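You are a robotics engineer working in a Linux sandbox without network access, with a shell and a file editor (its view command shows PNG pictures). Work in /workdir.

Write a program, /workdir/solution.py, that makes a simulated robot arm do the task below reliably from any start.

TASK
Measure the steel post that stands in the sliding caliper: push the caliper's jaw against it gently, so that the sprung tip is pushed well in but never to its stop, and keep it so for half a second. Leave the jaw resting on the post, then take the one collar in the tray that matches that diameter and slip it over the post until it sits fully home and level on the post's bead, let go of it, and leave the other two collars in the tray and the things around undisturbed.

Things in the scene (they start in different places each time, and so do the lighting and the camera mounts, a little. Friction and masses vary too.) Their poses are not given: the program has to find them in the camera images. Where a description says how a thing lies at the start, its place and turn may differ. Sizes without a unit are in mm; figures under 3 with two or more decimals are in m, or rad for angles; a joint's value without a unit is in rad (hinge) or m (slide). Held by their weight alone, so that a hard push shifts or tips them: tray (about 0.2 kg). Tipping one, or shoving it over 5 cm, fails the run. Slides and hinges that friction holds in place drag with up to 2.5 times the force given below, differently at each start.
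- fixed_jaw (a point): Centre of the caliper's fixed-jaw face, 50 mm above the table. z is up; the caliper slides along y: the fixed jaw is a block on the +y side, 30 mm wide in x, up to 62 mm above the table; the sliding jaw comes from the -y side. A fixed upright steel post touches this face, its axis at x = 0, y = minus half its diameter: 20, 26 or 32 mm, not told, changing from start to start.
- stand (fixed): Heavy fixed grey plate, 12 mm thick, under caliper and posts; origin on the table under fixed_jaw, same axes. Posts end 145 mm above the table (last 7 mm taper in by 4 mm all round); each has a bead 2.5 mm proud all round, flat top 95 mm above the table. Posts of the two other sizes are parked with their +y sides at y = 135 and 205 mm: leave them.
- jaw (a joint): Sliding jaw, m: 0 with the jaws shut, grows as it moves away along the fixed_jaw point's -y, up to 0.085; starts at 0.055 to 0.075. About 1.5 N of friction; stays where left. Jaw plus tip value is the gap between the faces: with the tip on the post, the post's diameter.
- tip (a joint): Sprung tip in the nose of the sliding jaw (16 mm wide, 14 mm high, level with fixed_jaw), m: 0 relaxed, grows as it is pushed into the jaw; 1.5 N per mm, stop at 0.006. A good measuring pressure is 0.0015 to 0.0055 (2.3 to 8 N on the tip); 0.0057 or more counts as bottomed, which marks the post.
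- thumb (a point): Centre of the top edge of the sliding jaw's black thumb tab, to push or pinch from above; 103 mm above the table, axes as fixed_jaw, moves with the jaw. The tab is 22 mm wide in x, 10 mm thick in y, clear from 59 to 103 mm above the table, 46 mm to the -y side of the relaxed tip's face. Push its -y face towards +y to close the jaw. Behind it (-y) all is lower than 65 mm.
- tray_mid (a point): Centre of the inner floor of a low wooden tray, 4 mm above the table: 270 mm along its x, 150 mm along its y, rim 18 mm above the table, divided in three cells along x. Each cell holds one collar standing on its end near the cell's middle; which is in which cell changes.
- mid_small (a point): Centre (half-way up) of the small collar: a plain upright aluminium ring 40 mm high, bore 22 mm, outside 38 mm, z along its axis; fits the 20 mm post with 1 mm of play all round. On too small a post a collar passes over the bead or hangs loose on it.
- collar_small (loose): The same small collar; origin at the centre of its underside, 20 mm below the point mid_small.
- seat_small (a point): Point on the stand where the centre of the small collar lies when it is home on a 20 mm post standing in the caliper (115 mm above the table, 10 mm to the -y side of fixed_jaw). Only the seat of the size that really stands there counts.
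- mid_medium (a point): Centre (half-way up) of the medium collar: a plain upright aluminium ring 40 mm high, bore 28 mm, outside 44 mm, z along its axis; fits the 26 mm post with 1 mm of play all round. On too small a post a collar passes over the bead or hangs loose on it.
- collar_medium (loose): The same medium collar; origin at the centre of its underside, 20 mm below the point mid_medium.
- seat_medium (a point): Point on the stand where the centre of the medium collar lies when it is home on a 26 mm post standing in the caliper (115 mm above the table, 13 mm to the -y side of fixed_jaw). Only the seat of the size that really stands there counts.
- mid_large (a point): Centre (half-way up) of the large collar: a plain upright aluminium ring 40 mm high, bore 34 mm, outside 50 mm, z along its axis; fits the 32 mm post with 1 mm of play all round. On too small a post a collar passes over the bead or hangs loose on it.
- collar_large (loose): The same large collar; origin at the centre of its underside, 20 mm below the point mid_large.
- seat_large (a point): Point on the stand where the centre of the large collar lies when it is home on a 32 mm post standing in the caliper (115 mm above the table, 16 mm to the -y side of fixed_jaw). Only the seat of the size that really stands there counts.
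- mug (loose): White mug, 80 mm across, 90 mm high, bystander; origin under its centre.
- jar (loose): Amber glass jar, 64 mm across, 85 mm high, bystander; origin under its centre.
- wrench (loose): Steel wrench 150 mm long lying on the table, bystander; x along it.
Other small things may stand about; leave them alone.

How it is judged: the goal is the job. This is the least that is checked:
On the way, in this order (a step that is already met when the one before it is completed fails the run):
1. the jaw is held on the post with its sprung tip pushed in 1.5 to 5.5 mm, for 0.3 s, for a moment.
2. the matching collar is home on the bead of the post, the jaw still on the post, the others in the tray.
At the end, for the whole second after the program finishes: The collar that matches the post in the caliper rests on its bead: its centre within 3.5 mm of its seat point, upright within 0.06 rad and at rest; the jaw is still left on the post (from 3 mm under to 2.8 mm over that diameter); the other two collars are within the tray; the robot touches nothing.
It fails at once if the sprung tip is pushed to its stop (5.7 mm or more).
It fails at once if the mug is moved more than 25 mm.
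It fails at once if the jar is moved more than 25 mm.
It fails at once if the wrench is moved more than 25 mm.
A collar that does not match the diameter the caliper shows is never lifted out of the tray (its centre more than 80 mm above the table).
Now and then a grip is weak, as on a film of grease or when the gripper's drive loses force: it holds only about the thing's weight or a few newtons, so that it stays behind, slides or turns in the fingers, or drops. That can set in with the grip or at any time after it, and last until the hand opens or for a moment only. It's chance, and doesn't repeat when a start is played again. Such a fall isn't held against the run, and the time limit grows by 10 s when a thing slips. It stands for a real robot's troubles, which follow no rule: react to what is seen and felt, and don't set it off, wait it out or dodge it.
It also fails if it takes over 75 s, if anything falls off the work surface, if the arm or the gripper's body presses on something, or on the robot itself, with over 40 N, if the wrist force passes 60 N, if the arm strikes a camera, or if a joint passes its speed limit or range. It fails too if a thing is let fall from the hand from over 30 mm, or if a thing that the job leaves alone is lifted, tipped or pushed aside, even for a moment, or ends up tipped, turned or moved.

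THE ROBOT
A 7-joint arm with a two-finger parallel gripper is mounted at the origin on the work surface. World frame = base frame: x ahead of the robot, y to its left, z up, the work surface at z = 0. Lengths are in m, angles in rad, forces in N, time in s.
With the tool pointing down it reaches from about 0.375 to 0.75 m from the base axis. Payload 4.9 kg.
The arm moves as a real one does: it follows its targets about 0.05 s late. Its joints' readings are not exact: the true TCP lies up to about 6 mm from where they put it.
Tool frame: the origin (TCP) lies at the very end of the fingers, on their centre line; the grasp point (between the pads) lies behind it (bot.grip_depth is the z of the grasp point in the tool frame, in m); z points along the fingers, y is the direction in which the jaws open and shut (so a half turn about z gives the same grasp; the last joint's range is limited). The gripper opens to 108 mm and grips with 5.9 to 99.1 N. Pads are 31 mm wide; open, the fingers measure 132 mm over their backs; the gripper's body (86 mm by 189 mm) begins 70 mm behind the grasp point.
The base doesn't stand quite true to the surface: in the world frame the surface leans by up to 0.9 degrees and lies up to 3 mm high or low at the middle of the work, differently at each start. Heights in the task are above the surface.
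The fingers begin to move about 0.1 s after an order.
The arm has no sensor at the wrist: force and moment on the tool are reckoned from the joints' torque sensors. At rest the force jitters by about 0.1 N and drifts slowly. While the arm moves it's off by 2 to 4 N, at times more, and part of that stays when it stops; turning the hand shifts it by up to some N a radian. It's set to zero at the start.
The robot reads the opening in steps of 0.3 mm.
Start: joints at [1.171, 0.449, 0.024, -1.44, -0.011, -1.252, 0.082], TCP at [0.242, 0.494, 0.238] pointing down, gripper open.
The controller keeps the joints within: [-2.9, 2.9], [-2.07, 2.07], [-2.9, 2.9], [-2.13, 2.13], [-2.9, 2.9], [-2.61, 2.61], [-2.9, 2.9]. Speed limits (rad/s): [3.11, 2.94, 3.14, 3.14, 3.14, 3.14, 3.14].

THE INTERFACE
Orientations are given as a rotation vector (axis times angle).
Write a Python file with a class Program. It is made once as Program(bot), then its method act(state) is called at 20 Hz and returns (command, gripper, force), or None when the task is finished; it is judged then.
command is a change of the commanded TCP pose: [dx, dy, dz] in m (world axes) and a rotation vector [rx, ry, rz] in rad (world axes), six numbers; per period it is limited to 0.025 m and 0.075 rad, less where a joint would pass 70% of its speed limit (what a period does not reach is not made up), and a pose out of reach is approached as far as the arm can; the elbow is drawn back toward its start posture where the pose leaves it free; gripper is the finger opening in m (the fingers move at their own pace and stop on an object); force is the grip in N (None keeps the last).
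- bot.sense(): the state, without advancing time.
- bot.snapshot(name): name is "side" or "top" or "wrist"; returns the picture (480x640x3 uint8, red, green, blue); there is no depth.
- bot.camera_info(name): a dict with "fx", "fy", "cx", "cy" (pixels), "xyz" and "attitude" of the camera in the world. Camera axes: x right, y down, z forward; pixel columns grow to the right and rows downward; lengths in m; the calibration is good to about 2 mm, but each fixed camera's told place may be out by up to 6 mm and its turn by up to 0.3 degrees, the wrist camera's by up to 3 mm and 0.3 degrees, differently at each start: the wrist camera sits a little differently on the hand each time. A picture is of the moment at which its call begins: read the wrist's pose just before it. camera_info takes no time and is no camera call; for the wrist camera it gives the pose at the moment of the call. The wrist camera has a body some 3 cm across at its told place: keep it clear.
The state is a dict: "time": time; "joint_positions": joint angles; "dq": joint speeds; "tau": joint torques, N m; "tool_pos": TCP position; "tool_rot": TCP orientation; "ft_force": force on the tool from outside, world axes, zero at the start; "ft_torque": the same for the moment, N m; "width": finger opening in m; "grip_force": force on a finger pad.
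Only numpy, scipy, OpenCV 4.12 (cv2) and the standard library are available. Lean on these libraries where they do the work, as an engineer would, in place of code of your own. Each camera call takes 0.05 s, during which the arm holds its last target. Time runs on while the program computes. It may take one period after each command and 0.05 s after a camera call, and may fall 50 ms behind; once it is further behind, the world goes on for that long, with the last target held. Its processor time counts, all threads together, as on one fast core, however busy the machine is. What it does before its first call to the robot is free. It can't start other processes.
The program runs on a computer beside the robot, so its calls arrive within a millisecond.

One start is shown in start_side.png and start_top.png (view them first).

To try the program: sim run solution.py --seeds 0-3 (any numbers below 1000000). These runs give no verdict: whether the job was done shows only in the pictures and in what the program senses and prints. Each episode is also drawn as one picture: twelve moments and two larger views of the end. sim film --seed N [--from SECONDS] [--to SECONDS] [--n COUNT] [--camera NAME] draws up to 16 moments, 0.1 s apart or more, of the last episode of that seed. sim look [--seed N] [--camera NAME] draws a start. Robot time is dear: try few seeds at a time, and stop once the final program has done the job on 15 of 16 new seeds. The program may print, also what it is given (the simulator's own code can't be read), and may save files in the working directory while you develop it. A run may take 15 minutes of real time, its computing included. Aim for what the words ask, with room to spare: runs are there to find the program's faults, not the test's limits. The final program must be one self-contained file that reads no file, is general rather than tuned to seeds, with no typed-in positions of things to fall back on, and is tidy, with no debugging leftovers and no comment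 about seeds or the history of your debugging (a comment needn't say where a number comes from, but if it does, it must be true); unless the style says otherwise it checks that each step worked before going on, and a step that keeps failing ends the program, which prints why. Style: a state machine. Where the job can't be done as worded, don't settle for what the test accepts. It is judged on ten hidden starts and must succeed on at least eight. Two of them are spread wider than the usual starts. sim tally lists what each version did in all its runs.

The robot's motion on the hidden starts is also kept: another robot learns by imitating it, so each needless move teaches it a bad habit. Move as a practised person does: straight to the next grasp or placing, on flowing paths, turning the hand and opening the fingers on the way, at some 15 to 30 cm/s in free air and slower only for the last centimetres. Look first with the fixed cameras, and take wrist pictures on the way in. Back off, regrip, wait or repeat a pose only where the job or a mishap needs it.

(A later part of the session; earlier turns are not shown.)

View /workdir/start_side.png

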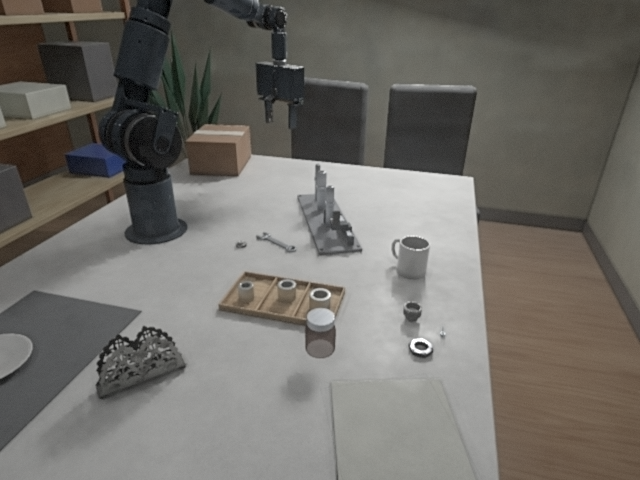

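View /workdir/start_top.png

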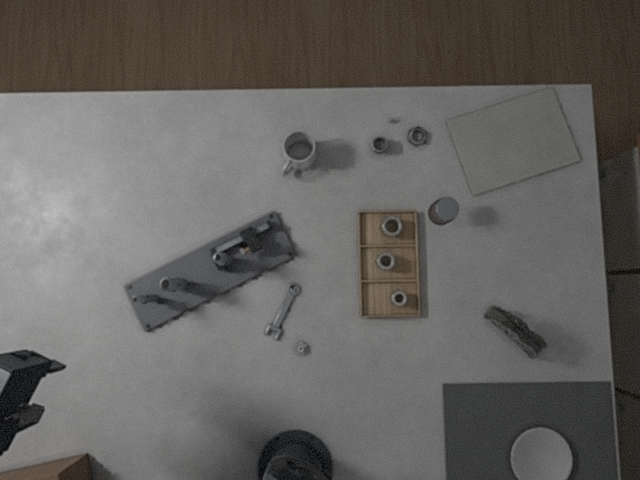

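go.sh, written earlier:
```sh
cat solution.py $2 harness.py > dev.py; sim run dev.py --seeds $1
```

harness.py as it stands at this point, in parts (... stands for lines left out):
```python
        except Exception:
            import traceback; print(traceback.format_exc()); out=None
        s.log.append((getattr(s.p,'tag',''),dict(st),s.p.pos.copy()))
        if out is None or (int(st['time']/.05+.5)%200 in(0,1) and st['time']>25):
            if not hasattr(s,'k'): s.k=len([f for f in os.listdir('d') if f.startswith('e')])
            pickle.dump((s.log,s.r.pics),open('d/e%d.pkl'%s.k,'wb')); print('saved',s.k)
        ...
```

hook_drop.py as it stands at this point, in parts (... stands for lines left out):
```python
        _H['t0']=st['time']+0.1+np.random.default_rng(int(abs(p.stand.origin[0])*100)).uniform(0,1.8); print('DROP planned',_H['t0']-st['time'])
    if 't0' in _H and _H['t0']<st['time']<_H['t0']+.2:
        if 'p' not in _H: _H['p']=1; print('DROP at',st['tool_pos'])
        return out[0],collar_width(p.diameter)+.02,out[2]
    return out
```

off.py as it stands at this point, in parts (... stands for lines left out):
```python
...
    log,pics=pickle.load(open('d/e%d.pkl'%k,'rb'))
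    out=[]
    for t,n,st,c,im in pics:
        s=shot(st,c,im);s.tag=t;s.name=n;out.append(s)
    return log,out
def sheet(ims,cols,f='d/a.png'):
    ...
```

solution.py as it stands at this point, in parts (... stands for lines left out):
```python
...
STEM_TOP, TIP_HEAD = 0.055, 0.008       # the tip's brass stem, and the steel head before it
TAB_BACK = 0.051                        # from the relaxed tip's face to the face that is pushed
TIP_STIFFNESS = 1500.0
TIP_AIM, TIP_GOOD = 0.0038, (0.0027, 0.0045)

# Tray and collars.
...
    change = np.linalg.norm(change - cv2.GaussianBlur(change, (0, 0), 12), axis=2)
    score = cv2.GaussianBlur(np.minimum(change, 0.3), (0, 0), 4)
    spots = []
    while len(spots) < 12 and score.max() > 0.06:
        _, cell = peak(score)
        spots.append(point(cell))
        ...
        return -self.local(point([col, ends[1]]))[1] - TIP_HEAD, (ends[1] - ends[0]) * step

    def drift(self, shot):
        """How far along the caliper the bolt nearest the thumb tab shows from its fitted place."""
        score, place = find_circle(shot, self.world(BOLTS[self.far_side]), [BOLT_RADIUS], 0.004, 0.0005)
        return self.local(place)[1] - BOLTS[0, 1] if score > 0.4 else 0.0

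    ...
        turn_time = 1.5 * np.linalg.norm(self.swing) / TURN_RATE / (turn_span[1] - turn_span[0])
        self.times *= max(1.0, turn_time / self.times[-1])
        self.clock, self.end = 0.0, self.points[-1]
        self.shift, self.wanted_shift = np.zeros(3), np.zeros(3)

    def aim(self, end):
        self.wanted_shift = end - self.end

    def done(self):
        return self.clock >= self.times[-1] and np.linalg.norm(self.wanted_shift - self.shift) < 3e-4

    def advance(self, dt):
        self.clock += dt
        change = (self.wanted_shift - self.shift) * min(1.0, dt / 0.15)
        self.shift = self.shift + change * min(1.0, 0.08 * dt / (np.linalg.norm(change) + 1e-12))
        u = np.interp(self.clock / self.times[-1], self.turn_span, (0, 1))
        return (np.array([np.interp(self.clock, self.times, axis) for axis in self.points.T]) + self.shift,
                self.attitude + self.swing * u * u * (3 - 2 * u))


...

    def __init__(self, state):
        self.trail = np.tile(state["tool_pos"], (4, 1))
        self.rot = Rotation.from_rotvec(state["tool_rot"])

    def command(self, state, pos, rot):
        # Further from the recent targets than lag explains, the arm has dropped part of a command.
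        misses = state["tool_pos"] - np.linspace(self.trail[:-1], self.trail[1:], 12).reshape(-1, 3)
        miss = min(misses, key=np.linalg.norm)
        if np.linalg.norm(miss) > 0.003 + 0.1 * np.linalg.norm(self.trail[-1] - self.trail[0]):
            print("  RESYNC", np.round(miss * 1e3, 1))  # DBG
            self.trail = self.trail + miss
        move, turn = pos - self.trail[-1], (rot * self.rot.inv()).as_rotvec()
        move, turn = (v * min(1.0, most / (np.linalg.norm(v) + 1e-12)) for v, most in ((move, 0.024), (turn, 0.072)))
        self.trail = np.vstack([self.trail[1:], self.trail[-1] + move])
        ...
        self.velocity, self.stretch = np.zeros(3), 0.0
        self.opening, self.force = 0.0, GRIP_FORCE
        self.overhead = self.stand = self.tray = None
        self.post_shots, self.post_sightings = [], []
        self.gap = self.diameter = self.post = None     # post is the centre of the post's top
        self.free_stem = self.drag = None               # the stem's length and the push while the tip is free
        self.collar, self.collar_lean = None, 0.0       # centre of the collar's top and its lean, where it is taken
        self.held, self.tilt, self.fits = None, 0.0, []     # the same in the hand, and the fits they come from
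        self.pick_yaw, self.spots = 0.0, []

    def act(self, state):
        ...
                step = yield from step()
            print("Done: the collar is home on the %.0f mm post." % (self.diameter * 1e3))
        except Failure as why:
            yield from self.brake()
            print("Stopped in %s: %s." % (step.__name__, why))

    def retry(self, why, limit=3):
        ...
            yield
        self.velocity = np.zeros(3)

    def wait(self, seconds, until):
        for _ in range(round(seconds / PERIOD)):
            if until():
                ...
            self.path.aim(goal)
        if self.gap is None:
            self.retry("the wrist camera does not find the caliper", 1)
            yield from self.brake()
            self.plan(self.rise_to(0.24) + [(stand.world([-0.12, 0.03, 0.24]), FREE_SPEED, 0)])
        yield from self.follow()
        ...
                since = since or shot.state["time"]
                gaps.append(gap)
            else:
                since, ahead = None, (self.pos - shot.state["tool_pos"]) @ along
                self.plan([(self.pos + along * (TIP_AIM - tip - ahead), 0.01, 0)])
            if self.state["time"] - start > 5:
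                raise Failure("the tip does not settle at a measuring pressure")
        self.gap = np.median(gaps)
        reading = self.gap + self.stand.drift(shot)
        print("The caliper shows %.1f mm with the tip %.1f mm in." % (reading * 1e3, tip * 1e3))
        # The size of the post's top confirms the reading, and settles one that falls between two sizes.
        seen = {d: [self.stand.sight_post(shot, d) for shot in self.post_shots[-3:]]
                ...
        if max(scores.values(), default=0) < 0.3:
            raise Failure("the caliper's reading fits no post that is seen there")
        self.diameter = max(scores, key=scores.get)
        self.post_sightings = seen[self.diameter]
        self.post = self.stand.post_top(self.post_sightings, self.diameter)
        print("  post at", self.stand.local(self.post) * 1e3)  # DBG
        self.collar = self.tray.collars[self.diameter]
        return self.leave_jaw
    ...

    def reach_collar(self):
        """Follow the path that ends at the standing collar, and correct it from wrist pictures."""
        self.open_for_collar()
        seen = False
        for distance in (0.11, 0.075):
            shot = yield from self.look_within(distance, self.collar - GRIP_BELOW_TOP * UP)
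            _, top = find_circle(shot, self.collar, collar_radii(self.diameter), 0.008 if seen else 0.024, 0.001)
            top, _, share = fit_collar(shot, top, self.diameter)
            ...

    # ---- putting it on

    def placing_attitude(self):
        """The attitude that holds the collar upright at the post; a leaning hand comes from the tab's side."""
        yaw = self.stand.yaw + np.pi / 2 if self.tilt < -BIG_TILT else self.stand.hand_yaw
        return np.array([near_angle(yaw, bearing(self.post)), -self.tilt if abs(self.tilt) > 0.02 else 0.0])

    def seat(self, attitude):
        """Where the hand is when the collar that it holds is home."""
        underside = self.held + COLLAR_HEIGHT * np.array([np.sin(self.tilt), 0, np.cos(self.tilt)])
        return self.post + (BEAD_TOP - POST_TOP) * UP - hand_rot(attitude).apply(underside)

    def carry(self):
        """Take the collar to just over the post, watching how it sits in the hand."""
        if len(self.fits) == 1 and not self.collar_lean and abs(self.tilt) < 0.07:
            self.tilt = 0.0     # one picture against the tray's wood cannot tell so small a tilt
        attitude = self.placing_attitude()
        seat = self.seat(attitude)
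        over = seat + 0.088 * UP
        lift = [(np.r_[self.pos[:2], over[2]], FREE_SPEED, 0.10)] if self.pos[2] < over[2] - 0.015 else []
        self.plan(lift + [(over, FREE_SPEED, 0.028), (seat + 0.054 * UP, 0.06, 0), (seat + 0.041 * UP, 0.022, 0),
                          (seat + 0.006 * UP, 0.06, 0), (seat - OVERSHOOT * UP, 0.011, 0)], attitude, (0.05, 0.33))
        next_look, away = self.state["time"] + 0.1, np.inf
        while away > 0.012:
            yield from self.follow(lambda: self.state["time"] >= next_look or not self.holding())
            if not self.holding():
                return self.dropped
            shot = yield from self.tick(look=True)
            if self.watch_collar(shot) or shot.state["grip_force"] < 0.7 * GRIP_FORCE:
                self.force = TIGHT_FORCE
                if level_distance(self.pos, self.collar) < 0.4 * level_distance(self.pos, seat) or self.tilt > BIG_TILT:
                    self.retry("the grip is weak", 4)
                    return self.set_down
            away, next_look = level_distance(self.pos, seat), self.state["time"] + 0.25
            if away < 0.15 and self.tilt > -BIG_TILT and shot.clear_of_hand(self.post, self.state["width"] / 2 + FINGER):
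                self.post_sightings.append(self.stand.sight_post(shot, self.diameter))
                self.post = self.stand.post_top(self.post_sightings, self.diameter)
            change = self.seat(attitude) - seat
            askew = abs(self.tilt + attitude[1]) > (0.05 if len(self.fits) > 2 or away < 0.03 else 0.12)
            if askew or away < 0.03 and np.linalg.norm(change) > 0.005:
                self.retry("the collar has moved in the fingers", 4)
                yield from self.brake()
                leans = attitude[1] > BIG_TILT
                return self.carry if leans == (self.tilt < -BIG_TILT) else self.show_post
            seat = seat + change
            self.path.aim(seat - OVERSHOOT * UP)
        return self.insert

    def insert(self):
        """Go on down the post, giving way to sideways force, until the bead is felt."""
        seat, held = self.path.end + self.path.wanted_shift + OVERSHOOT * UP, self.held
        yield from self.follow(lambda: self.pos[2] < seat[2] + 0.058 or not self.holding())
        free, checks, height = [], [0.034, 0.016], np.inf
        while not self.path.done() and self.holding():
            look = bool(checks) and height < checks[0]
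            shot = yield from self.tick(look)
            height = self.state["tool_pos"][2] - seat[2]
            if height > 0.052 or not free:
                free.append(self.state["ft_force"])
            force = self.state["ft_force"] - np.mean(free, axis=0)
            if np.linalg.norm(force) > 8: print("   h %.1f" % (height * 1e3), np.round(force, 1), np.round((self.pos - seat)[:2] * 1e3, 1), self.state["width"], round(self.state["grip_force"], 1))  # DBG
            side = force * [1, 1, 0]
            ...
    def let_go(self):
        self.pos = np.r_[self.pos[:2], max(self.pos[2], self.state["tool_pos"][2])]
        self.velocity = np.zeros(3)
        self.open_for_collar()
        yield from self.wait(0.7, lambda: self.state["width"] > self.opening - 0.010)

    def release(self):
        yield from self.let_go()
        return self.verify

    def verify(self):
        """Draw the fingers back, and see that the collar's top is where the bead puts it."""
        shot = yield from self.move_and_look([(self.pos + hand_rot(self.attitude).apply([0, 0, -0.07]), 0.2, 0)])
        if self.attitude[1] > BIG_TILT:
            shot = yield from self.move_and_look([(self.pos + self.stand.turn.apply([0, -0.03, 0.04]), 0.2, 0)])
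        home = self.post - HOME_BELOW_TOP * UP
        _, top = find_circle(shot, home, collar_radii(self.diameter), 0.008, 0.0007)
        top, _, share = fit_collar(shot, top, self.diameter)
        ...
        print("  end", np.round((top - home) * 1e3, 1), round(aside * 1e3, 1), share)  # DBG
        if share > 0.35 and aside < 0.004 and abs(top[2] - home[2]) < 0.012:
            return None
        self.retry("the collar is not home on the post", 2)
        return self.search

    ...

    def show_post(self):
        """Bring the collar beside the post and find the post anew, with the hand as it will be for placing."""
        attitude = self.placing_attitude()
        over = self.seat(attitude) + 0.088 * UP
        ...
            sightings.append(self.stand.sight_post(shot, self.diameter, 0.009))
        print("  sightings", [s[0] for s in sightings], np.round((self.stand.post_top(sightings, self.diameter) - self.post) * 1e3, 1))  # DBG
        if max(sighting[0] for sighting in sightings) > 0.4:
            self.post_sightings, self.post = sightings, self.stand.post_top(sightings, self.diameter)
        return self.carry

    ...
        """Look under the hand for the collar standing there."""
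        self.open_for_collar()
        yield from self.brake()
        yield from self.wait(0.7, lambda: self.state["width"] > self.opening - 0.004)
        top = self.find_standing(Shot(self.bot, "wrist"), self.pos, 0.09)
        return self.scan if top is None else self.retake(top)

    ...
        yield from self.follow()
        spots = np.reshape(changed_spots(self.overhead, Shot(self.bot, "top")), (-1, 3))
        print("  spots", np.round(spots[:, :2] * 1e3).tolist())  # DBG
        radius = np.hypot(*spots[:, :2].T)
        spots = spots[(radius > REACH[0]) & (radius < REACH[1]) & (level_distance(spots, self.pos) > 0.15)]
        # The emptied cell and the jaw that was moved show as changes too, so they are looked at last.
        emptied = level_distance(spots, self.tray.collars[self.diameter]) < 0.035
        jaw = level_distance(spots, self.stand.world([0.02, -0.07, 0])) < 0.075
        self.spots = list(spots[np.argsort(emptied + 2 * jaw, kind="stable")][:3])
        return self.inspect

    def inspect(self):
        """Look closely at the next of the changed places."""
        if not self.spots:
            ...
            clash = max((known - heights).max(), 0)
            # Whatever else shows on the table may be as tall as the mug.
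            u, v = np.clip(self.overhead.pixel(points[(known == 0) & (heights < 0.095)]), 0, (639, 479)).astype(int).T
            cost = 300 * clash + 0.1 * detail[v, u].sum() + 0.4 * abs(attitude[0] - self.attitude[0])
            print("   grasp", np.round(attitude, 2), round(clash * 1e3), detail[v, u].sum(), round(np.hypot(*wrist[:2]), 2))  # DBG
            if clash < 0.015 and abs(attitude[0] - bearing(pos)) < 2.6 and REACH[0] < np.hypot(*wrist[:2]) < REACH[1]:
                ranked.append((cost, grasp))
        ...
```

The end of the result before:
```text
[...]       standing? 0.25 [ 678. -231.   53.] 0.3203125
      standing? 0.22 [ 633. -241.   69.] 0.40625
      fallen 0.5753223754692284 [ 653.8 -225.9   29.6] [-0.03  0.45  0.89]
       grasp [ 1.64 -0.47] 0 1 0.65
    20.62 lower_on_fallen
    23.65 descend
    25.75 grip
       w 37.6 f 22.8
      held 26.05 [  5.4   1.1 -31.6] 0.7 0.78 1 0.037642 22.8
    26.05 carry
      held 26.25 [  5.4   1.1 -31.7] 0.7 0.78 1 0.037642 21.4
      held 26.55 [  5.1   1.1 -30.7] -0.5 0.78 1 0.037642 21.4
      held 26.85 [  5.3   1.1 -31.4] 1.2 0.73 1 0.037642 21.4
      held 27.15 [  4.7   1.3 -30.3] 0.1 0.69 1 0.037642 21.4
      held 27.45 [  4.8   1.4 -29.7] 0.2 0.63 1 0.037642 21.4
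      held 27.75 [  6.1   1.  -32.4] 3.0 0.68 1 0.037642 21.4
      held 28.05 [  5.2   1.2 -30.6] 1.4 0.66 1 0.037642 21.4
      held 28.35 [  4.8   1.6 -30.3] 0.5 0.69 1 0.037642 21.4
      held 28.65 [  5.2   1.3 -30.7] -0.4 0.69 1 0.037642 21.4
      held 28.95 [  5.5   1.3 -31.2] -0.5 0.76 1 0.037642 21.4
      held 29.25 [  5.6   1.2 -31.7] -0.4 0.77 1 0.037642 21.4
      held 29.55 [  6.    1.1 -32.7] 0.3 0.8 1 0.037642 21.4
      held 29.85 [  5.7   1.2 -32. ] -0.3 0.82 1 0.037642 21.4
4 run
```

```bash
cd /workdir; sed -n '/^seed 10/,/saved/p' o.txt | tail -24; cat > t7.py <<'E'
from off import *
import io,contextlib
for k,D in {1:.026,2:.02,3:.032,4:.032,5:.032,6:.02,7:.026,8:.032,9:.032,12:.02,13:.02,14:.032,20:.032}.items():
  log,S=load(k)
  with contextlib.redirect_stdout(io.StringIO()): st=Stand(S[0])
  A=[s for s in S if s.tag=='reach_tab'][-5:]
  for s in A: st.refine(s)
  g=st.world([0,-D/2,.145])
  f=lambda s:(lambda r:np.round(st.turn.inv().apply(s.on_plane(r[2],g)-g)[:2]*1e3,1).tolist()+[round(r[0],1)])(st.sight_post(s,D,.007))
  P=[s for s in S if s.tag in('press','hold')][-1]
  C=[s for s in S if s.tag=='carry' and level_distance(s.state['tool_pos'],g)<.2]
  print(k,'app',[f(s) for s in A[-3:]],'press',f(P),'drift %.1f'%(st.drift(P)*1e3),'END',f(S[-1]),'\n     carry',[(int(level_distance(s.state['tool_pos'],g)*1e3),int(s.clear_of_hand(g,D/2+.019)),f(s)) for s in C])
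log,S=load(17)
sheet([cv2.resize(s.rgb[190:330,200:360],None,fx=3,fy=3,interpolation=cv2.INTER_CUBIC) for s in S if s.tag in('close_jaw','press')][6:30:2],4)
E
python3 t7.py
```

View /workdir/d/a.png

```text
       t 5.16 y -91.40 gap 30.50 stem 12.36 F 6.56
       t 5.46 y -91.25 gap 30.46 stem 12.25 F 6.31
       t 5.76 y -91.23 gap 30.45 stem 12.23 F 5.79
       t 6.06 y -91.23 gap 30.45 stem 12.22 F 5.55
       t 6.36 y -91.23 gap 30.47 stem 12.21 F 5.39
       t 6.66 y -91.23 gap 30.47 stem 12.20 F 5.51
       t 6.96 y -91.23 gap 30.49 stem 12.18 F 5.52
       t 7.26 y -91.23 gap 30.47 stem 12.20 F 5.49
       t 7.56 y -91.23 gap 30.47 stem 12.21 F 5.61
       t 7.86 y -91.22 gap 30.47 stem 12.21 F 5.58
       t 8.16 y -91.23 gap 30.48 stem 12.21 F 5.44
       t 8.46 y -91.23 gap 30.44 stem 12.23 F 5.29
       t 8.76 y -91.23 gap 30.46 stem 12.22 F 5.47
       t 9.06 y -91.23 gap 30.47 stem 12.21 F 5.55
       t 9.36 y -91.22 gap 30.49 stem 12.19 F 5.84
       t 9.66 y -91.22 gap 30.47 stem 12.20 F 5.73
       t 9.96 y -91.23 gap 30.47 stem 12.20 F 5.68
    Stopped in press: the tip does not settle at a measuring pressure.
    saved 17
seed 10 drawn, picture: /workdir/pics/film_33_10.png
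seed 11 drawn, picture: /workdir/pics/film_33_11.png
seed 12 drawn, picture: /workdir/pics/film_33_12.png
seed 13 drawn, picture: /workdir/pics/film_33_13.png
4 run
1 app [[-1.2, -0.9, 0.8], [-1.3, -1.0, 0.7], [-1.7, -1.0, 0.7]] press [-0.8, -0.7, 0.4] drift -0.1 END [-0.8, -0.5, 0.9] 
     carry [(143, 1, [-1.5, -1.3, 0.7]), (105, 1, [-1.3, -1.0, 0.8]), (65, 0, [-1.2, -0.9, 0.8]), (28, 0, [-0.4, -0.7, 0.4])]
2 app [[1.7, -0.1, 0.8], [1.6, 0.0, 0.8], [1.9, -0.4, 0.8]] press [2.6, -0.0, 0.8] drift 0.7 END [2.3, 0.4, 0.8] 
     carry [(130, 1, [1.4, -0.2, 0.8]), (52, 1, [1.9, 0.3, 0.8]), (4, 0, [6.7, 0.4, 0.2])]
3 app [[-1.6, -0.2, 0.8], [-1.3, -0.3, 0.8], [-1.3, -0.2, 0.8]] press [-1.2, 1.5, 0.6] drift 2.2 END [-1.9, 1.4, 0.8] 
     carry [(138, 1, [-1.8, 1.3, 0.8]), (60, 0, [-1.9, 2.1, 0.8]), (5, 0, [3.9, 6.8, 0.2])]
4 app [[-2.8, 0.0, 0.8], [-2.6, -0.0, 0.8], [-2.4, -0.1, 0.8]] press [-0.9, 0.2, 0.5] drift -0.4 END [-2.2, 0.3, 0.7] 
     carry [(139, 1, [-2.5, -0.5, 0.8]), (62, 1, [-2.3, 0.0, 0.8]), (7, 0, [2.7, -9.4, 0.2])]
5 app [[1.2, 1.1, 0.9], [1.3, 0.8, 0.8], [1.5, 0.7, 0.7]] press [6.1, 3.0, 0.4] drift 1.4 END [1.6, 1.4, 0.8] 
     carry [(141, 1, [1.6, 0.2, 0.8]), (64, 0, [1.6, 1.0, 0.8]), (5, 0, [6.0, -6.9, 0.2])]
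6 app [[0.4, 0.7, 0.8], [-0.0, 0.7, 0.8], [-0.1, 0.8, 0.8]] press [0.9, 1.2, 0.3] drift 0.5 END [0.7, 0.8, 0.8] 
     carry [(175, 1, [0.0, 0.3, 0.7]), (97, 1, [0.2, 0.7, 0.8]), (23, 1, [0.4, 0.7, 0.8]), (1, 0, [-5.9, 2.5, 0.2])]
7 app [[-0.8, -1.3, 0.8], [-0.4, -1.8, 0.8], [-0.5, -2.0, 0.8]] press [3.2, -0.7, 0.3] drift 0.5 END [-0.7, -0.7, 0.8] 
     carry [(179, 0, [6.7, 0.9, 0.1]), (101, 0, [4.2, -0.6, 0.2]), (26, 0, [-0.3, -1.8, 0.3]), (1, 0, [7.9, -3.9, 0.3])]
8 app [[-1.0, -1.2, 0.7], [-1.2, -1.6, 0.5], [-2.0, -0.6, 0.5]] press [1.2, -0.3, 0.4] drift 0.6 END [-1.0, -0.6, 0.8] 
     carry [(186, 0, [-0.6, -2.3, 0.7]), (108, 1, [-2.1, -1.8, 0.5]), (32, 0, [0.0, -1.0, 0.2]), (3, 0, [-2.5, -1.4, 0.3])]
9 app [[0.2, 0.8, 0.8], [0.2, 0.5, 0.8], [0.2, 0.5, 0.6]] press [0.0, 2.1, 0.5] drift 2.5 END [-0.4, 2.0, 0.9] 
     carry [(171, 1, [-1.0, 1.9, 0.5]), (93, 1, [-0.5, 2.2, 0.7]), (20, 0, [0.4, 2.0, 0.3]), (0, 0, [-3.0, 1.8, 0.4])]
12 app [[-2.1, -0.5, 0.8], [-2.1, -0.4, 0.8], [-1.7, -0.7, 0.8]] press [-0.7, -0.5, 0.4] drift -0.1 END [-1.5, 0.1, 0.8] 
     carry [(184, 1, [-2.2, -1.5, 0.8]), (106, 1, [-1.9, -0.5, 0.8]), (31, 1, [-1.7, -0.3, 0.8]), (3, 0, [-0.4, 2.9, 0.2])]
13 app [[-0.2, -1.5, 0.7], [-0.6, -1.7, 0.7], [-0.5, -2.0, 0.8]] press [-0.4, -1.2, 0.4] drift 0.9 END [-0.3, -1.0, 0.8] 
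     carry [(156, 0, [7.4, 1.1, 0.2]), (80, 0, [0.5, -1.8, 0.5]), (13, 0, [-5.3, 3.3, 0.2])]
14 app [[-1.5, 0.0, 0.8], [-1.6, -0.0, 0.8], [-1.3, -0.1, 0.8]] press [-0.5, 0.2, 0.6] drift 0.5 END [-1.2, 0.5, 0.6] 
     carry [(198, 0, [-1.3, -1.4, 0.8]), (119, 1, [-1.2, -0.5, 0.8]), (42, 1, [-1.1, 0.2, 0.8]), (2, 0, [6.5, -5.9, 0.2])]
20 app [[-0.8, 0.4, 0.6], [-0.4, -1.9, 0.6], [-2.0, -2.4, 0.7]] press [-2.9, 3.6, 0.4] drift 3.3 END [-3.6, 3.1, 0.9] 
     carry [(156, 1, [-3.7, 2.3, 0.7]), (76, 0, [-3.7, 3.2, 0.7]), (11, 0, [0.1, 7.0, 0.3])]
```

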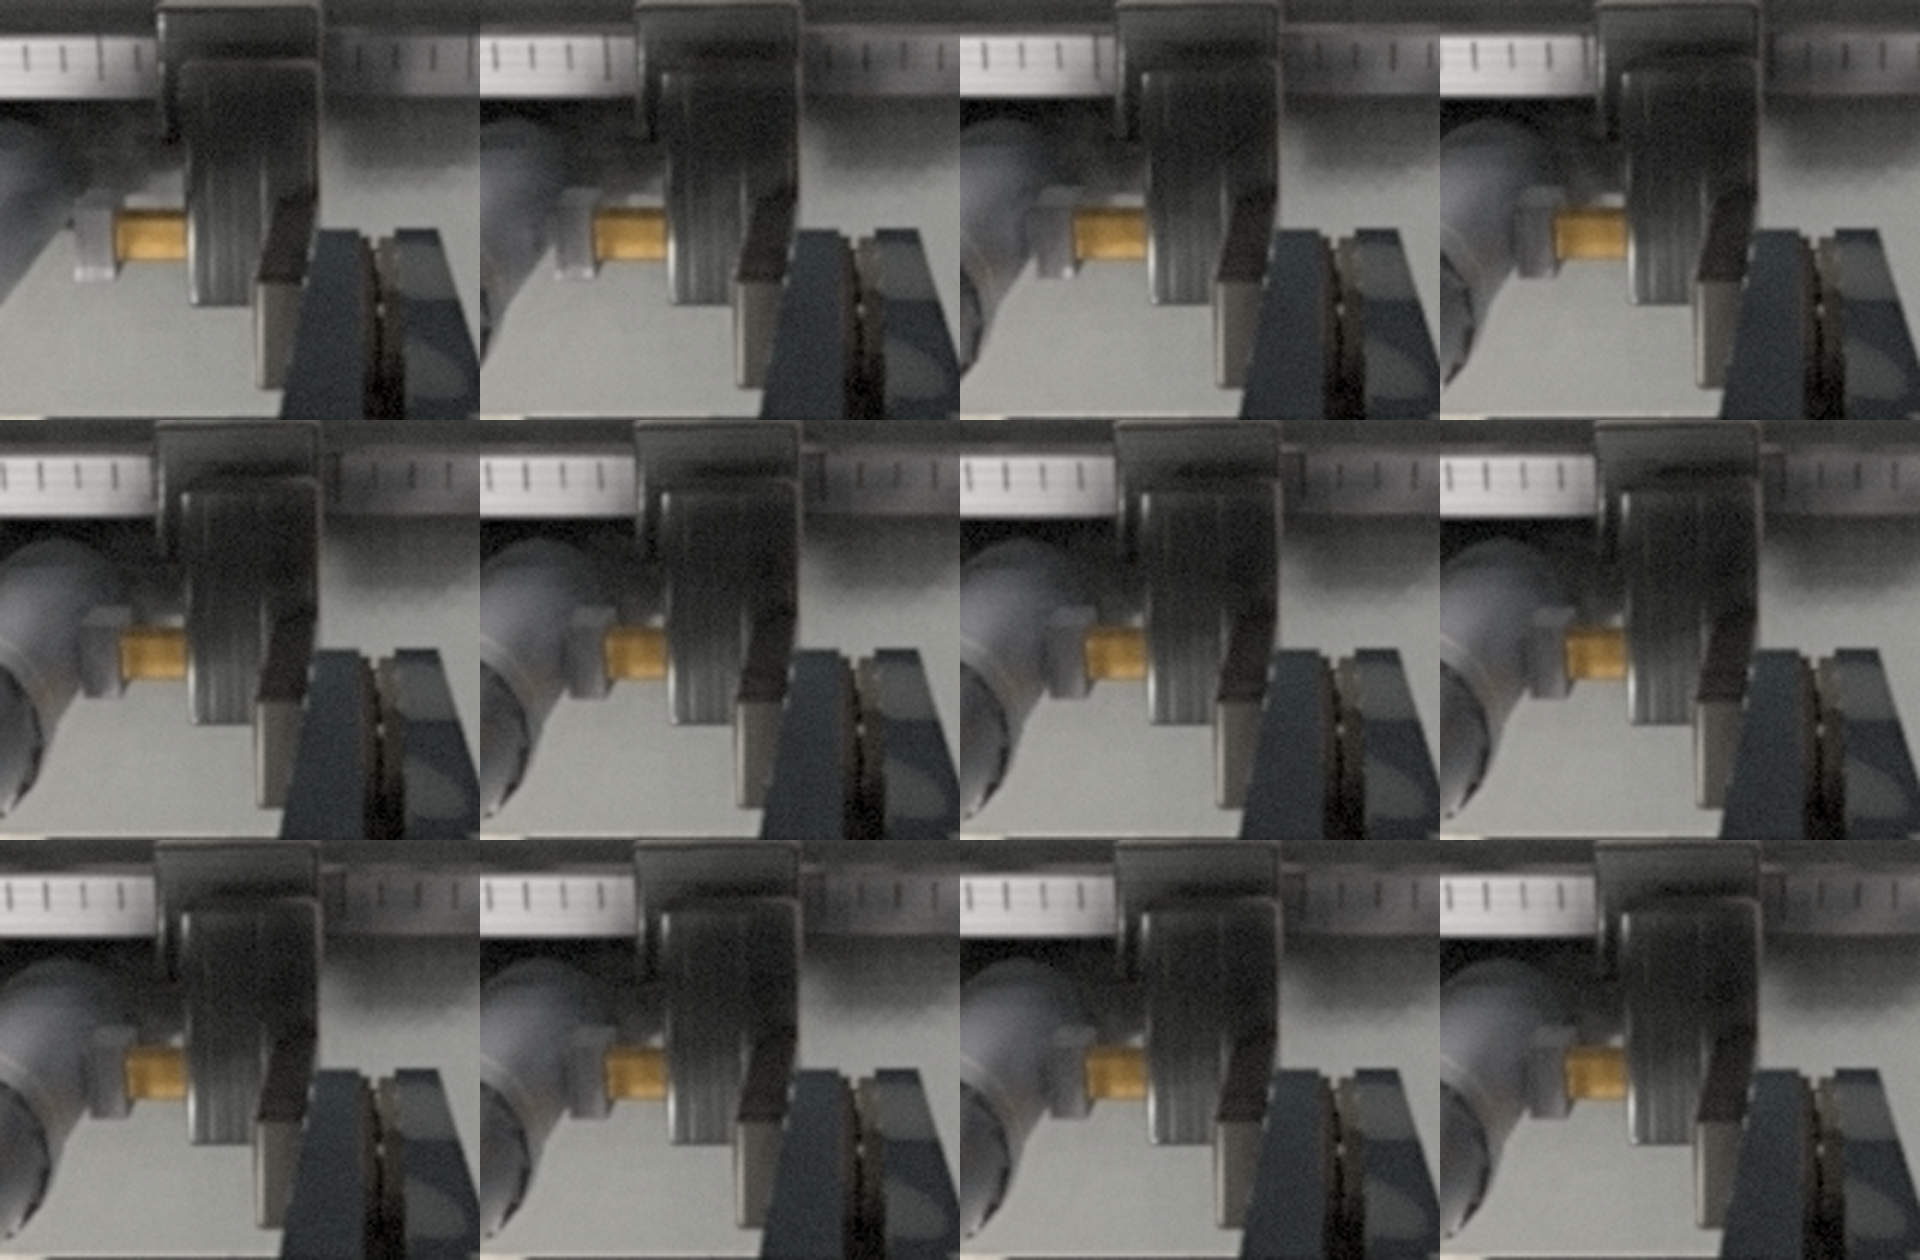

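```bash
cd /workdir; python3 - <<'E'
s=open('solution.py').read()
def rep(a,b):
    global s
    assert a in s,a
    s=s.replace(a,b)
def between(a,b,new):
    global s
    i=s.index(a);j=s.index(b,i);s=s[:i]+new+s[j:]
# press
rep("TIP_AIM, TIP_GOOD = 0.0038, (0.0027, 0.0045)","TIP_AIM, TIP_GOOD = 0.0035, (0.0025, 0.0045)")
between("                since, ahead = None","            if self.state[\"time\"] - start > 5",'''                since = None
            if abs(TIP_AIM - tip) > 0.0005:
                self.plan([(self.pos + along * np.clip(0.5 * (TIP_AIM - tip), -0.001, 0.001), 0.012, 0)])
''')
rep('''        reading = self.gap + self.stand.drift(shot)
''','''        drift = self.stand.drift(shot)
        reading = self.gap + drift
''')
rep('''        self.post_sightings = seen[self.diameter]
        self.post = self.stand.post_top(self.post_sightings, self.diameter)
''','''        self.post = self.stand.post_top(seen[self.diameter], self.diameter) + drift * along
''')
rep("self.post_shots, self.post_sightings = [], []","self.post_shots = []")
rep("self.post_sightings, self.post = sightings, self.stand.post_top(sightings, self.diameter)","self.post = self.stand.post_top(sightings, self.diameter)")
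rep('''        """How far along the caliper the bolt nearest the thumb tab shows from its fitted place."""
        score, place = find_circle(shot, self.world(BOLTS[self.far_side]), [BOLT_RADIUS], 0.004, 0.0005)''','''        """How far along the caliper the stand shows from its fitted place: play in the arm's joints does that."""
        score, place = find_circle(shot, self.world(BOLTS[self.far_side]), [BOLT_RADIUS], 0.006, 0.0005)''')
# path: pitch can be re-aimed
rep('''        self.shift, self.wanted_shift = np.zeros(3), np.zeros(3)

    def aim(self, end):
        self.wanted_shift = end - self.end
''','''        self.shift, self.wanted_shift = np.zeros(3), np.zeros(3)
        self.twist, self.wanted_twist = np.zeros(2), np.zeros(2)

    def aim(self, end, attitude=None):
        self.wanted_shift = end - self.end
        if attitude is not None:
            self.wanted_twist = attitude - self.attitude - self.swing
''')
rep('''        u = np.interp(self.clock / self.times[-1]''','''        self.twist = self.twist + (self.wanted_twist - self.twist) * min(1.0, dt / 0.2)
        u = np.interp(self.clock / self.times[-1]''')
rep("self.attitude + self.swing * u * u * (3 - 2 * u))","self.attitude + self.swing * u * u * (3 - 2 * u) + self.twist)")
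# resync
between("        # Further from the recent targets","        move, turn = pos - self.trail",'''        # An arm that stays further from its recent targets than lag explains has dropped part of a command.
        misses = state["tool_pos"] - np.linspace(self.trail[:-1], self.trail[1:], 12).reshape(-1, 3)
        miss = min(misses, key=np.linalg.norm)
        astray = np.linalg.norm(miss) > 0.004 + 0.1 * np.linalg.norm(self.trail[-1] - self.trail[0])
        self.periods_astray = (self.periods_astray + 1) * astray
        if self.periods_astray > 4:
            print("  RESYNC", np.round(miss * 1e3, 1))  # DBG
            self.trail, self.periods_astray = self.trail + miss, 0
''')
rep('''        self.rot = Rotation.from_rotvec(state["tool_rot"])

    def command''','''        self.rot = Rotation.from_rotvec(state["tool_rot"])
        self.periods_astray = 0

    def command''')
# carry
between("    def placing_attitude","    def seat(",'''    def placing_attitude(self):
        """The attitude that holds the collar upright at the post; a leaning hand comes from the tab's side."""
        yaw = self.stand.yaw + np.pi / 2 if self.tilt < -BIG_TILT else self.stand.hand_yaw
        doubt = 0.03 if len(self.fits) > 2 else 0.07
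        return np.array([near_angle(yaw, bearing(self.post)), -self.tilt if abs(self.tilt) > doubt else 0.0])

''')
between("        if len(self.fits) == 1 and not","        attitude = self.placing_attitude()","")
between("        next_look, away = self.state","    def insert(self)",'''        next_look, away = self.state["time"] + 0.1, np.inf

        def look_due():
            """Pictures come at intervals, and at the last moment before the collar hides the post."""
            ahead = level_distance(self.pos + 2 * PERIOD * self.velocity, seat)
            return self.state["time"] >= next_look and not 0.06 < ahead < 0.085 or away > 0.075 and ahead < 0.06

        while away > 0.012:
            yield from self.follow(lambda: look_due() or not self.holding())
            if not self.holding():
                return self.dropped
            shot = yield from self.tick(look=True)
            away, next_look = level_distance(self.pos, seat), self.state["time"] + 0.25
            if self.watch_collar(shot) or shot.state["grip_force"] < 0.7 * GRIP_FORCE:
                self.force = TIGHT_FORCE
                if level_distance(self.pos, self.collar) < 0.4 * away or self.tilt > BIG_TILT:
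                    self.retry("the grip is weak", 4)
                    return self.set_down
            if 0.03 < away < 0.16:
                score, _, pixel = self.stand.sight_post(shot, self.diameter, 0.009)
                print("   sight %d %.2f" % (away * 1e3, score), np.round((shot.on_plane(pixel, self.post) - self.post) * 1e3, 1))  # DBG
                if score > 0.55:
                    self.post = shot.on_plane(pixel, self.post)
            turn = self.placing_attitude() - attitude
            if np.linalg.norm(turn) > BIG_TILT:
                self.retry("the collar has turned in the fingers")
                yield from self.brake()
                return self.show_post
            attitude = attitude + turn * (abs(turn[1]) > 0.02)
            if away < 0.03 and (np.linalg.norm(self.seat(attitude) - seat) > 0.006 or abs(turn[1]) > 0.1):
                self.retry("the collar has moved in the fingers")
                yield from self.brake()
                return self.carry
            seat = self.seat(attitude)
            self.path.aim(seat - OVERSHOOT * UP, attitude)
        return self.insert

''')
between("        home = self.post - HOME_BELOW_TOP * UP","        self.retry(\"the collar is not home",'''        score, _, pixel = self.stand.sight_post(shot, self.diameter, 0.009)
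        home = (shot.on_plane(pixel, self.post) if score > 0.45 else self.post) - HOME_BELOW_TOP * UP
        _, top = find_circle(shot, home, collar_radii(self.diameter), 0.008, 0.0007)
        top, _, share = fit_collar(shot, top, self.diameter)
        aside = np.linalg.norm(shot.on_plane(shot.pixel(top), home) - home)
        print("  end", round(score, 2), np.round((top - home) * 1e3, 1), round(aside * 1e3, 1), share)  # DBG
        if share > 0.35 and aside < 0.0035 and abs(top[2] - home[2]) < 0.012:
            return None
''')
rep("and see that the collar's top is where the bead puts it.","and see that the post's end stands out of the collar as far as it should.")
# search
rep('''        yield from self.wait(0.7, lambda: self.state["width"] > self.opening - 0.004)
        top =''','''        self.lost_at = self.pos
        yield from self.wait(0.7, lambda: self.state["width"] > self.opening - 0.004)
        top =''')
rep('''        yield from self.brake()
        return self.release if level''','''        self.open_for_collar()
        yield from self.brake()
        yield from self.wait(0.5)       # for it to come to rest
        return self.release if level''')
rep("def wait(self, seconds, until):","def wait(self, seconds, until=lambda: False):")
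rep("self.pick_yaw, self.spots = 0.0, []","self.pick_yaw, self.lost_at, self.spots = 0.0, None, []")
between("        radius = np.hypot(*spots[:, :2].T)","        return self.inspect\n\n    def inspect",'''        radius, hand = np.hypot(*spots[:, :2].T), self.overhead.on_plane(self.overhead.pixel(self.pos), np.zeros(3))
        spots = spots[(radius > REACH[0]) & (radius < REACH[1]) & (level_distance(spots, hand) > 0.16)]
        # The emptied cell and the moved jaw, with its shadow, show as changes too; they count as further off.
        emptied = level_distance(spots, self.tray.collars[self.diameter]) < 0.02
        jaw = level_distance(spots, self.stand.world([0, -0.08, 0])) < 0.09
        order = np.argsort(level_distance(spots, self.lost_at) + 0.2 * emptied + 0.25 * jaw + 0.012 * np.arange(len(spots)))
        self.spots = list(spots[order[:4]])
''')
rep("while len(spots) < 12 and","while len(spots) < 16 and")
rep("0.1 * detail[v, u].sum()","0.05 * detail[v, u].sum()")
rep('''            print("   grasp",''','''            if len(grasps) < 3: print("   grasp",''')
open('solution.py','w').write(s)
s=open('harness.py').read()
between("        if out is None or (int","        return out",'''        if out is None:
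            s.k=int(time.time()*10)%1000000
            P=[p for i,p in enumerate(s.r.pics) if p[0]!='close_jaw' or i%5==0]
            P=[p[:4]+(cv2.imencode('.jpg',p[4],[1,98,cv2.IMWRITE_JPEG_SAMPLING_FACTOR,cv2.IMWRITE_JPEG_SAMPLING_FACTOR_444])[1],) for p in P]
            pickle.dump((s.log,P),open('d/e%d.pkl'%s.k,'wb')); print('saved',s.k)
''')
open('harness.py','w').write(s)
s=open('off.py').read()
rep("        s=shot(st,c,im);","        s=shot(st,c,im if im.ndim==3 else cv2.imdecode(im,1));")
open('off.py','w').write(s)
E
sh go.sh 10-13 hook_drop.py > o.txt; cat > f.sh <<'E'
grep -v "stand score\|brass\|  tray\|   t \|^ *[0-9]* \[\|raw\|post at\|  stand \[\|printed\|drawn\|   w " o.txt
E
sh f.sh
```

```text
seed 10: ran (24.95 s, 0.25 s of it while the program computed)
  peaks (forces smoothed over 0.04 s; joint_speed as a share of its limit): {'wrist_N': 11.28, 'joint_speed': 0.32}
    0.00 survey
    0.00 reach_tab
    3.42 close_jaw
    4.88 press
    The caliper shows 31.4 mm with the tip 3.5 mm in.
    5.78 leave_jaw
    6.58 reach_collar
      collar [ 590.6 -186.5   43.5] [-2.5 -3.2 -0.5] 0.7578125
      collar [ 590.5 -186.2   43.7] [-0.   0.3  0.3] 0.828125
    7.67 descend
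    8.32 grip
      held 8.68 [  0.9  -1.7 -24.3] -0.7 0.73 1 0.048807 22.0
    8.68 carry
    DROP planned 0.8457966998240547
      held 8.82 [  0.7  -1.7 -24.1] -0.6 0.7 1 0.048807 22.0
      held 9.12 [  1.   -1.5 -24.4] -0.4 0.8 1 0.048807 22.0
      held 9.43 [  1.3  -1.4 -25.1] -0.8 0.84 1 0.048807 22.0
    DROP at [ 0.59543948 -0.17466376  0.16569375]
      held 9.72 [  9.    0.2 -21.1] -2.6 0.51 5 0.057101 0.0
    Trying again: the grip is weak.
    9.72 set_down
    9.98 search
      standing? 0.29 [ 593. -120.   52.] 0.390625
      standing? 0.26 [653. -89.  51.] 0.2265625
      standing? 0.24 [ 554. -110.   61.] 0.4140625
    9.98 scan
    Trying again: the collar is out of sight.
      spots [[725.0, -87.0], [248.0, 600.0], [593.0, -213.0], [728.0, -39.0], [216.0, 638.0], [659.0, 81.0], [595.0, -166.0], [686.0, 36.0], [647.0, -3.0], [656.0, -69.0], [706.0, 80.0], [283.0, 635.0], [772.0, -80.0], [123.0, 648.0], [168.0, 635.0], [633.0, 42.0]]
    13.23 inspect
      standing? 0.65 [723. -50.  43.] 0.859375
    17.13 reach_collar
      collar [723.7 -49.3  42.2] [ 0.2  0.8 -1.3] 0.8125
      collar [722.9 -49.3  39.6] [-0.7 -0.1 -2.6] 0.7734375
    17.88 descend
    18.53 grip
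      held 18.83 [ -4.   -0.8 -17.3] -0.0 0.45 5 0.050083 22.3
    18.83 carry
      held 19.05 [-9.9  0.6 -7.2] -1.4 0.43 5 0.050083 22.0
    Trying again: the collar cannot be made out in the hand.
      held 19.35 [ -0.1  -1.3 -22.6] -5.5 0.66 1 0.050083 22.0
      held 19.65 [  1.3  -1.4 -25.3] -1.2 0.69 1 0.050083 22.0
      held 19.95 [  1.2  -1.5 -25.4] -0.4 0.78 1 0.050083 22.0
       sight 130 0.27 [-2.8 -2.3  0. ]
      held 20.25 [  1.1  -1.5 -25. ] -0.1 0.78 1 0.050083 22.0
       sight 54 0.30 [-0.1 -0.9  0. ]
      held 20.55 [  0.9  -1.6 -24.4] -0.6 0.81 1 0.050083 22.0
    20.55 insert
      held 21.70 [  0.9  -1.7 -24.7] 0.0 0.8 1 0.050083 22.0
      held 22.00 [  1.   -1.6 -24.6] -0.5 0.85 1 0.050083 22.0
       h 0.7 [-1.5  0.9 11. ] [-0.  0.] 0.050083 22.0
       stop h 0.7
    22.65 release
    22.90 verify
      end 0.8 [1.2 0.7 2.5] 1.0 0.6171875
    Done: the collar is home on the 32 mm post.
    saved 203667
seed 11: ran (26.38 s, 0.18 s of it while the program computed)
  peaks (forces smoothed over 0.04 s; joint_speed as a share of its limit): {'wrist_N': 12.06, 'joint_speed': 0.27}
    0.00 survey
    0.00 reach_tab
    2.68 close_jaw
    4.63 press
    The caliper shows 31.2 mm with the tip 3.5 mm in.
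    5.53 leave_jaw
    6.33 reach_collar
      collar [ 571.9 -219.3   42.3] [ 3.5 -9.4 -1.7] 0.5703125
      collar [ 572.8 -218.3   42.5] [0.9 1.1 0.2] 0.65625
    8.13 descend
    8.78 grip
      held 9.13 [ -0.7   1.1 -23.2] -0.0 0.69 1 0.049126 22.0
    9.13 carry
    DROP planned 0.5004127804094107
      held 9.28 [ -0.5   1.1 -23.3] 0.1 0.71 1 0.049126 22.0
      held 9.58 [  0.1   1.5 -23.8] -0.7 0.74 1 0.049126 22.0
    DROP at [ 0.57414848 -0.21879972  0.08845677]
      held 9.88 [  8.4   1.7 -23.6] -4.9 0.46 5 0.057101 0.0
    Trying again: the grip is weak.
    9.88 set_down
    10.13 search
      standing? 0.74 [ 586. -200.   54.] 0.4921875
      standing? 0.56 [ 653. -259.   26.] 0.2890625
      standing? 0.45 [ 489. -248.   45.] 0.4453125
    10.13 scan
    Trying again: the collar is out of sight.
      spots [[557.0, 234.0], [245.0, 600.0], [215.0, 648.0], [569.0, -216.0], [536.0, 156.0], [572.0, 189.0], [589.0, -173.0], [122.0, 648.0], [542.0, -267.0], [521.0, 203.0], [169.0, 648.0], [195.0, 604.0], [503.0, 96.0], [514.0, 254.0], [269.0, 312.0], [286.0, 626.0]]
    13.73 inspect
      standing? 0.8 [ 580. -202.   49.] 0.7265625
    17.63 reach_collar
      collar [ 581.9 -202.6   45.4] [ 1.5 -0.7 -3.2] 0.7109375
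      collar [ 582.3 -202.1   44.8] [ 0.3  0.4 -0.5] 0.7421875
    18.33 descend
    18.93 grip
      held 19.23 [ -1.4   1.  -22.9] 0.9 0.68 1 0.049445 14.4
    19.23 carry
      held 19.38 [ -1.4   1.2 -23.1] 2.0 0.63 1 0.049126 22.0
      held 19.68 [ -2.2   1.5 -21.2] 0.4 0.73 1 0.049126 22.0
      held 19.98 [ -2.5   1.5 -20.9] 0.7 0.64 1 0.049126 22.0
      held 20.28 [ -2.6   1.6 -20.7] 0.5 0.74 1 0.049126 22.0
      held 20.58 [ -2.5   1.5 -20.6] 0.3 0.78 1 0.049126 22.0
      held 20.88 [ -2.4   1.5 -20.7] 0.2 0.79 1 0.049126 22.0
      held 21.18 [ -2.2   1.4 -21. ] 0.1 0.8 1 0.049126 22.0
      held 21.48 [ -1.9   1.5 -21.3] 0.3 0.73 1 0.049126 22.0
       sight 95 0.70 [-2.5  0.3  0. ]
      held 21.63 [ -2.3   1.5 -21.1] 1.0 0.75 1 0.049126 22.0
       sight 56 0.70 [-0.   0.3 -0. ]
      held 21.93 [ -2.2   1.4 -21.1] 0.8 0.79 1 0.049126 22.0
    21.93 insert
      held 23.13 [ -2.    1.3 -21.4] 1.2 0.6 1 0.049126 22.0
      held 23.38 [ -1.9   1.5 -21.3] 0.9 0.66 1 0.049126 22.0
       h 0.4 [ 0.6  1.6 11.9] [0.5 0.3] 0.049126 22.0
       stop h 0.4
    24.03 release
    24.28 verify
      end 0.87 [0.9 0.4 2.3] 0.4 0.5546875
    Done: the collar is home on the 32 mm post.
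    saved 203938
seed 12: ran (20.82 s, 0.07 s of it while the program computed)
  peaks (forces smoothed over 0.04 s; joint_speed as a share of its limit): {'wrist_N': 10.81, 'joint_speed': 0.33}
    0.00 survey
    0.00 reach_tab
    2.88 close_jaw
    5.83 press
    The caliper shows 20.0 mm with the tip 3.8 mm in.
    6.72 leave_jaw
    7.53 reach_collar
      collar [ 353.2 -327.1   52.1] [-1.9 -7.4  8.1] 0.8046875
      collar [ 352.5 -327.6   49.7] [-0.7 -0.6 -2.4] 0.828125
    9.88 descend
    10.53 grip
      held 10.82 [  1.2  -0.4 -24.7] 3.6 0.64 1 0.03828 22.2
    10.82 carry
    DROP planned 0.6562212410192405
      held 10.97 [  2.6  -0.5 -27.6] 6.7 0.62 1 0.03828 22.0
      held 11.28 [  5.7  -0.9 -18.9] 8.6 0.61 1 0.036366 5.4
    Trying again: the grip is weak.
    11.28 set_down
    DROP at [ 0.35294474 -0.32805174  0.10459827]
    12.03 search
      standing? 0.84 [ 365. -324.   49.] 0.8046875
    12.07 reach_collar
      collar [ 364.4 -323.9   48. ] [-0.4 -0.2 -0.8] 0.765625
      collar [ 364.5 -323.9   48.2] [0.1 0.1 0.2] 0.7890625
    12.32 descend
    13.03 grip
      held 13.38 [  0.9  -0.2 -24.2] 1.4 0.63 1 0.036685 22.0
    13.38 carry
      held 13.53 [  1.1  -0.3 -24.6] 1.8 0.61 1 0.036685 22.0
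      held 13.82 [  3.2  -0.6 -28.2] 3.5 0.64 1 0.036685 22.0
      held 14.12 [  1.7  -0.3 -25.5] -0.6 0.75 1 0.036685 22.0
      held 14.43 [  2.3  -0.1 -26.2] -1.2 0.66 1 0.036685 22.0
      held 14.72 [  2.6  -0.  -26.6] -1.4 0.68 2 0.036685 22.0
      held 15.03 [  2.2  -0.1 -25.7] -1.2 0.7 1 0.036685 22.0
      held 15.32 [  1.8  -0.1 -24.9] -1.0 0.75 1 0.036685 22.0
      held 15.62 [  1.8  -0.2 -24.8] 0.2 0.68 1 0.036685 22.0
      held 15.93 [  1.5  -0.2 -24.2] -1.5 0.72 1 0.036685 22.0
      held 16.32 [  1.9  -0.1 -25. ] -0.7 0.73 1 0.036685 22.0
       sight 59 0.81 [0.2 0.2 0. ]
      held 16.62 [  0.9   0.  -23.3] -0.0 0.71 2 0.036685 22.0
    16.62 insert
      held 17.82 [  2.1  -0.3 -23.9] 2.8 0.57 1 0.036366 22.0
      held 18.12 [  1.8  -0.1 -22.8] 0.2 0.78 1 0.036366 22.0
       h 2.9 [ 0.6  2.6 10.7] [0.3 0.3] 0.036366 22.0
       stop h 2.9
    18.52 release
    18.77 verify
      end 0.82 [ 0.5 -0.6  1. ] 0.7 0.578125
    Done: the collar is home on the 20 mm post.
    saved 203946
seed 13: ran (35.16 s, 0.81 s of it while the program computed)
  peaks (forces smoothed over 0.04 s; joint_speed as a share of its limit): {'wrist_N': 12.38, 'joint_speed': 0.53}
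    0.00 survey
    0.00 reach_tab
    3.28 close_jaw
    6.43 press
    The caliper shows 20.4 mm with the tip 3.7 mm in.
    7.33 leave_jaw
    8.13 reach_collar
      collar [ 630.3 -165.8   45.9] [ -4.4 -10.3   1.9] 0.8046875
      collar [ 629.5 -165.9   43.8] [-0.8 -0.1 -2.1] 0.796875
    9.58 descend
    10.23 grip
      held 10.53 [  2.4   1.8 -27.2] -0.7 0.78 1 0.03828 22.1
    10.53 carry
    DROP planned 0.6562212410192405
      held 10.68 [  2.5   1.8 -27.3] -0.7 0.76 1 0.03828 22.0
      held 10.98 [  2.5   1.9 -26.8] -1.3 0.82 1 0.03828 22.0
    DROP at [ 0.62965718 -0.16430904  0.13034718]
      held 11.28 [  1.9   2.1 -25.7] -0.8 0.79 1 0.03828 22.0
    11.43 dropped
    Trying again: the collar has slipped out of the fingers.
    12.03 search
      standing? 0.47 [ 655. -219.   50.] 0.4765625
      standing? 0.23 [570. -67.  34.] 0.375
      standing? 0.22 [ 647. -125.   52.] 0.4453125
    12.03 scan
    Trying again: the collar is out of sight.
      spots [[239.0, 612.0], [575.0, 159.0], [539.0, 114.0], [620.0, -180.0], [209.0, 649.0], [653.0, -220.0], [497.0, 90.0], [633.0, -263.0], [578.0, 207.0], [161.0, 648.0], [189.0, 604.0], [644.0, -140.0], [283.0, 632.0], [526.0, 161.0], [618.0, 180.0], [278.0, 586.0]]
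    15.43 inspect
      standing? 0.19 [ 603. -155.   68.] 0.34375
      standing? 0.16 [ 646. -164.   61.] 0.3671875
      standing? 0.15 [ 655. -194.   46.] 0.3515625
      fallen 0.45555244104168213 [ 653.3 -222.7   62.4] [0.11 0.26 0.96]
       grasp [ 1.18 -0.29] 0 0 0.7
    19.38 lower_on_fallen
    21.91 descend
    23.86 grip
    Trying again: the fingers do not close on the collar.
    24.86 search
      standing? 0.62 [ 657. -220.   51.] 0.671875
    25.46 descend
    26.01 grip
      held 26.36 [ -6.7   2.  -18.5] -0.7 0.82 1 0.036366 22.0
    26.36 carry
      held 26.51 [ -6.7   2.  -18.5] -0.7 0.8 1 0.036366 22.0
      held 26.81 [ -6.6   2.  -18.5] 0.1 0.78 1 0.036366 22.0
      held 27.11 [ -6.8   2.  -18.1] -1.0 0.69 1 0.036366 22.0
      held 27.41 [ -6.1   2.  -20. ] -1.1 0.66 1 0.036366 22.0
      held 27.71 [ -6.9   2.2 -17.7] -0.9 0.75 1 0.036366 22.0
      held 28.01 [ -8.2   2.1 -13.3] 1.3 0.69 1 0.036047 22.0
      held 28.31 [ -7.    2.2 -14.3] -0.4 0.81 1 0.036047 22.0
      held 28.61 [ -6.9   2.1 -14.6] -0.2 0.8 1 0.036047 22.0
      held 28.91 [ -6.8   2.2 -15.4] -0.0 0.76 1 0.036047 22.0
      held 29.21 [ -6.4   2.  -15.9] 0.1 0.72 1 0.036047 22.0
       sight 122 0.22 [-0.8 -4.3 -0. ]
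      held 29.56 [ -6.8   2.1 -14.8] 0.4 0.77 1 0.036047 22.0
       sight 58 0.30 [ 8.   7.5 -0. ]
      held 29.86 [ -6.7   2.1 -15. ] 0.2 0.79 1 0.036047 22.0
      held 30.16 [ -6.6   2.  -14.8] -0.4 0.76 1 0.036047 22.0
    30.16 insert
      held 31.61 [ -6.6   2.1 -15.2] 0.7 0.78 1 0.036047 22.0
      held 32.06 [ -6.6   2.  -15.1] 0.2 0.83 1 0.036047 22.0
       stop h 2.0
    32.81 release
    33.06 verify
      end 0.81 [ 2.9 -2.1  7.8] 0.9 0.7421875
    Done: the collar is home on the 20 mm post.
    saved 203855
4 run
```

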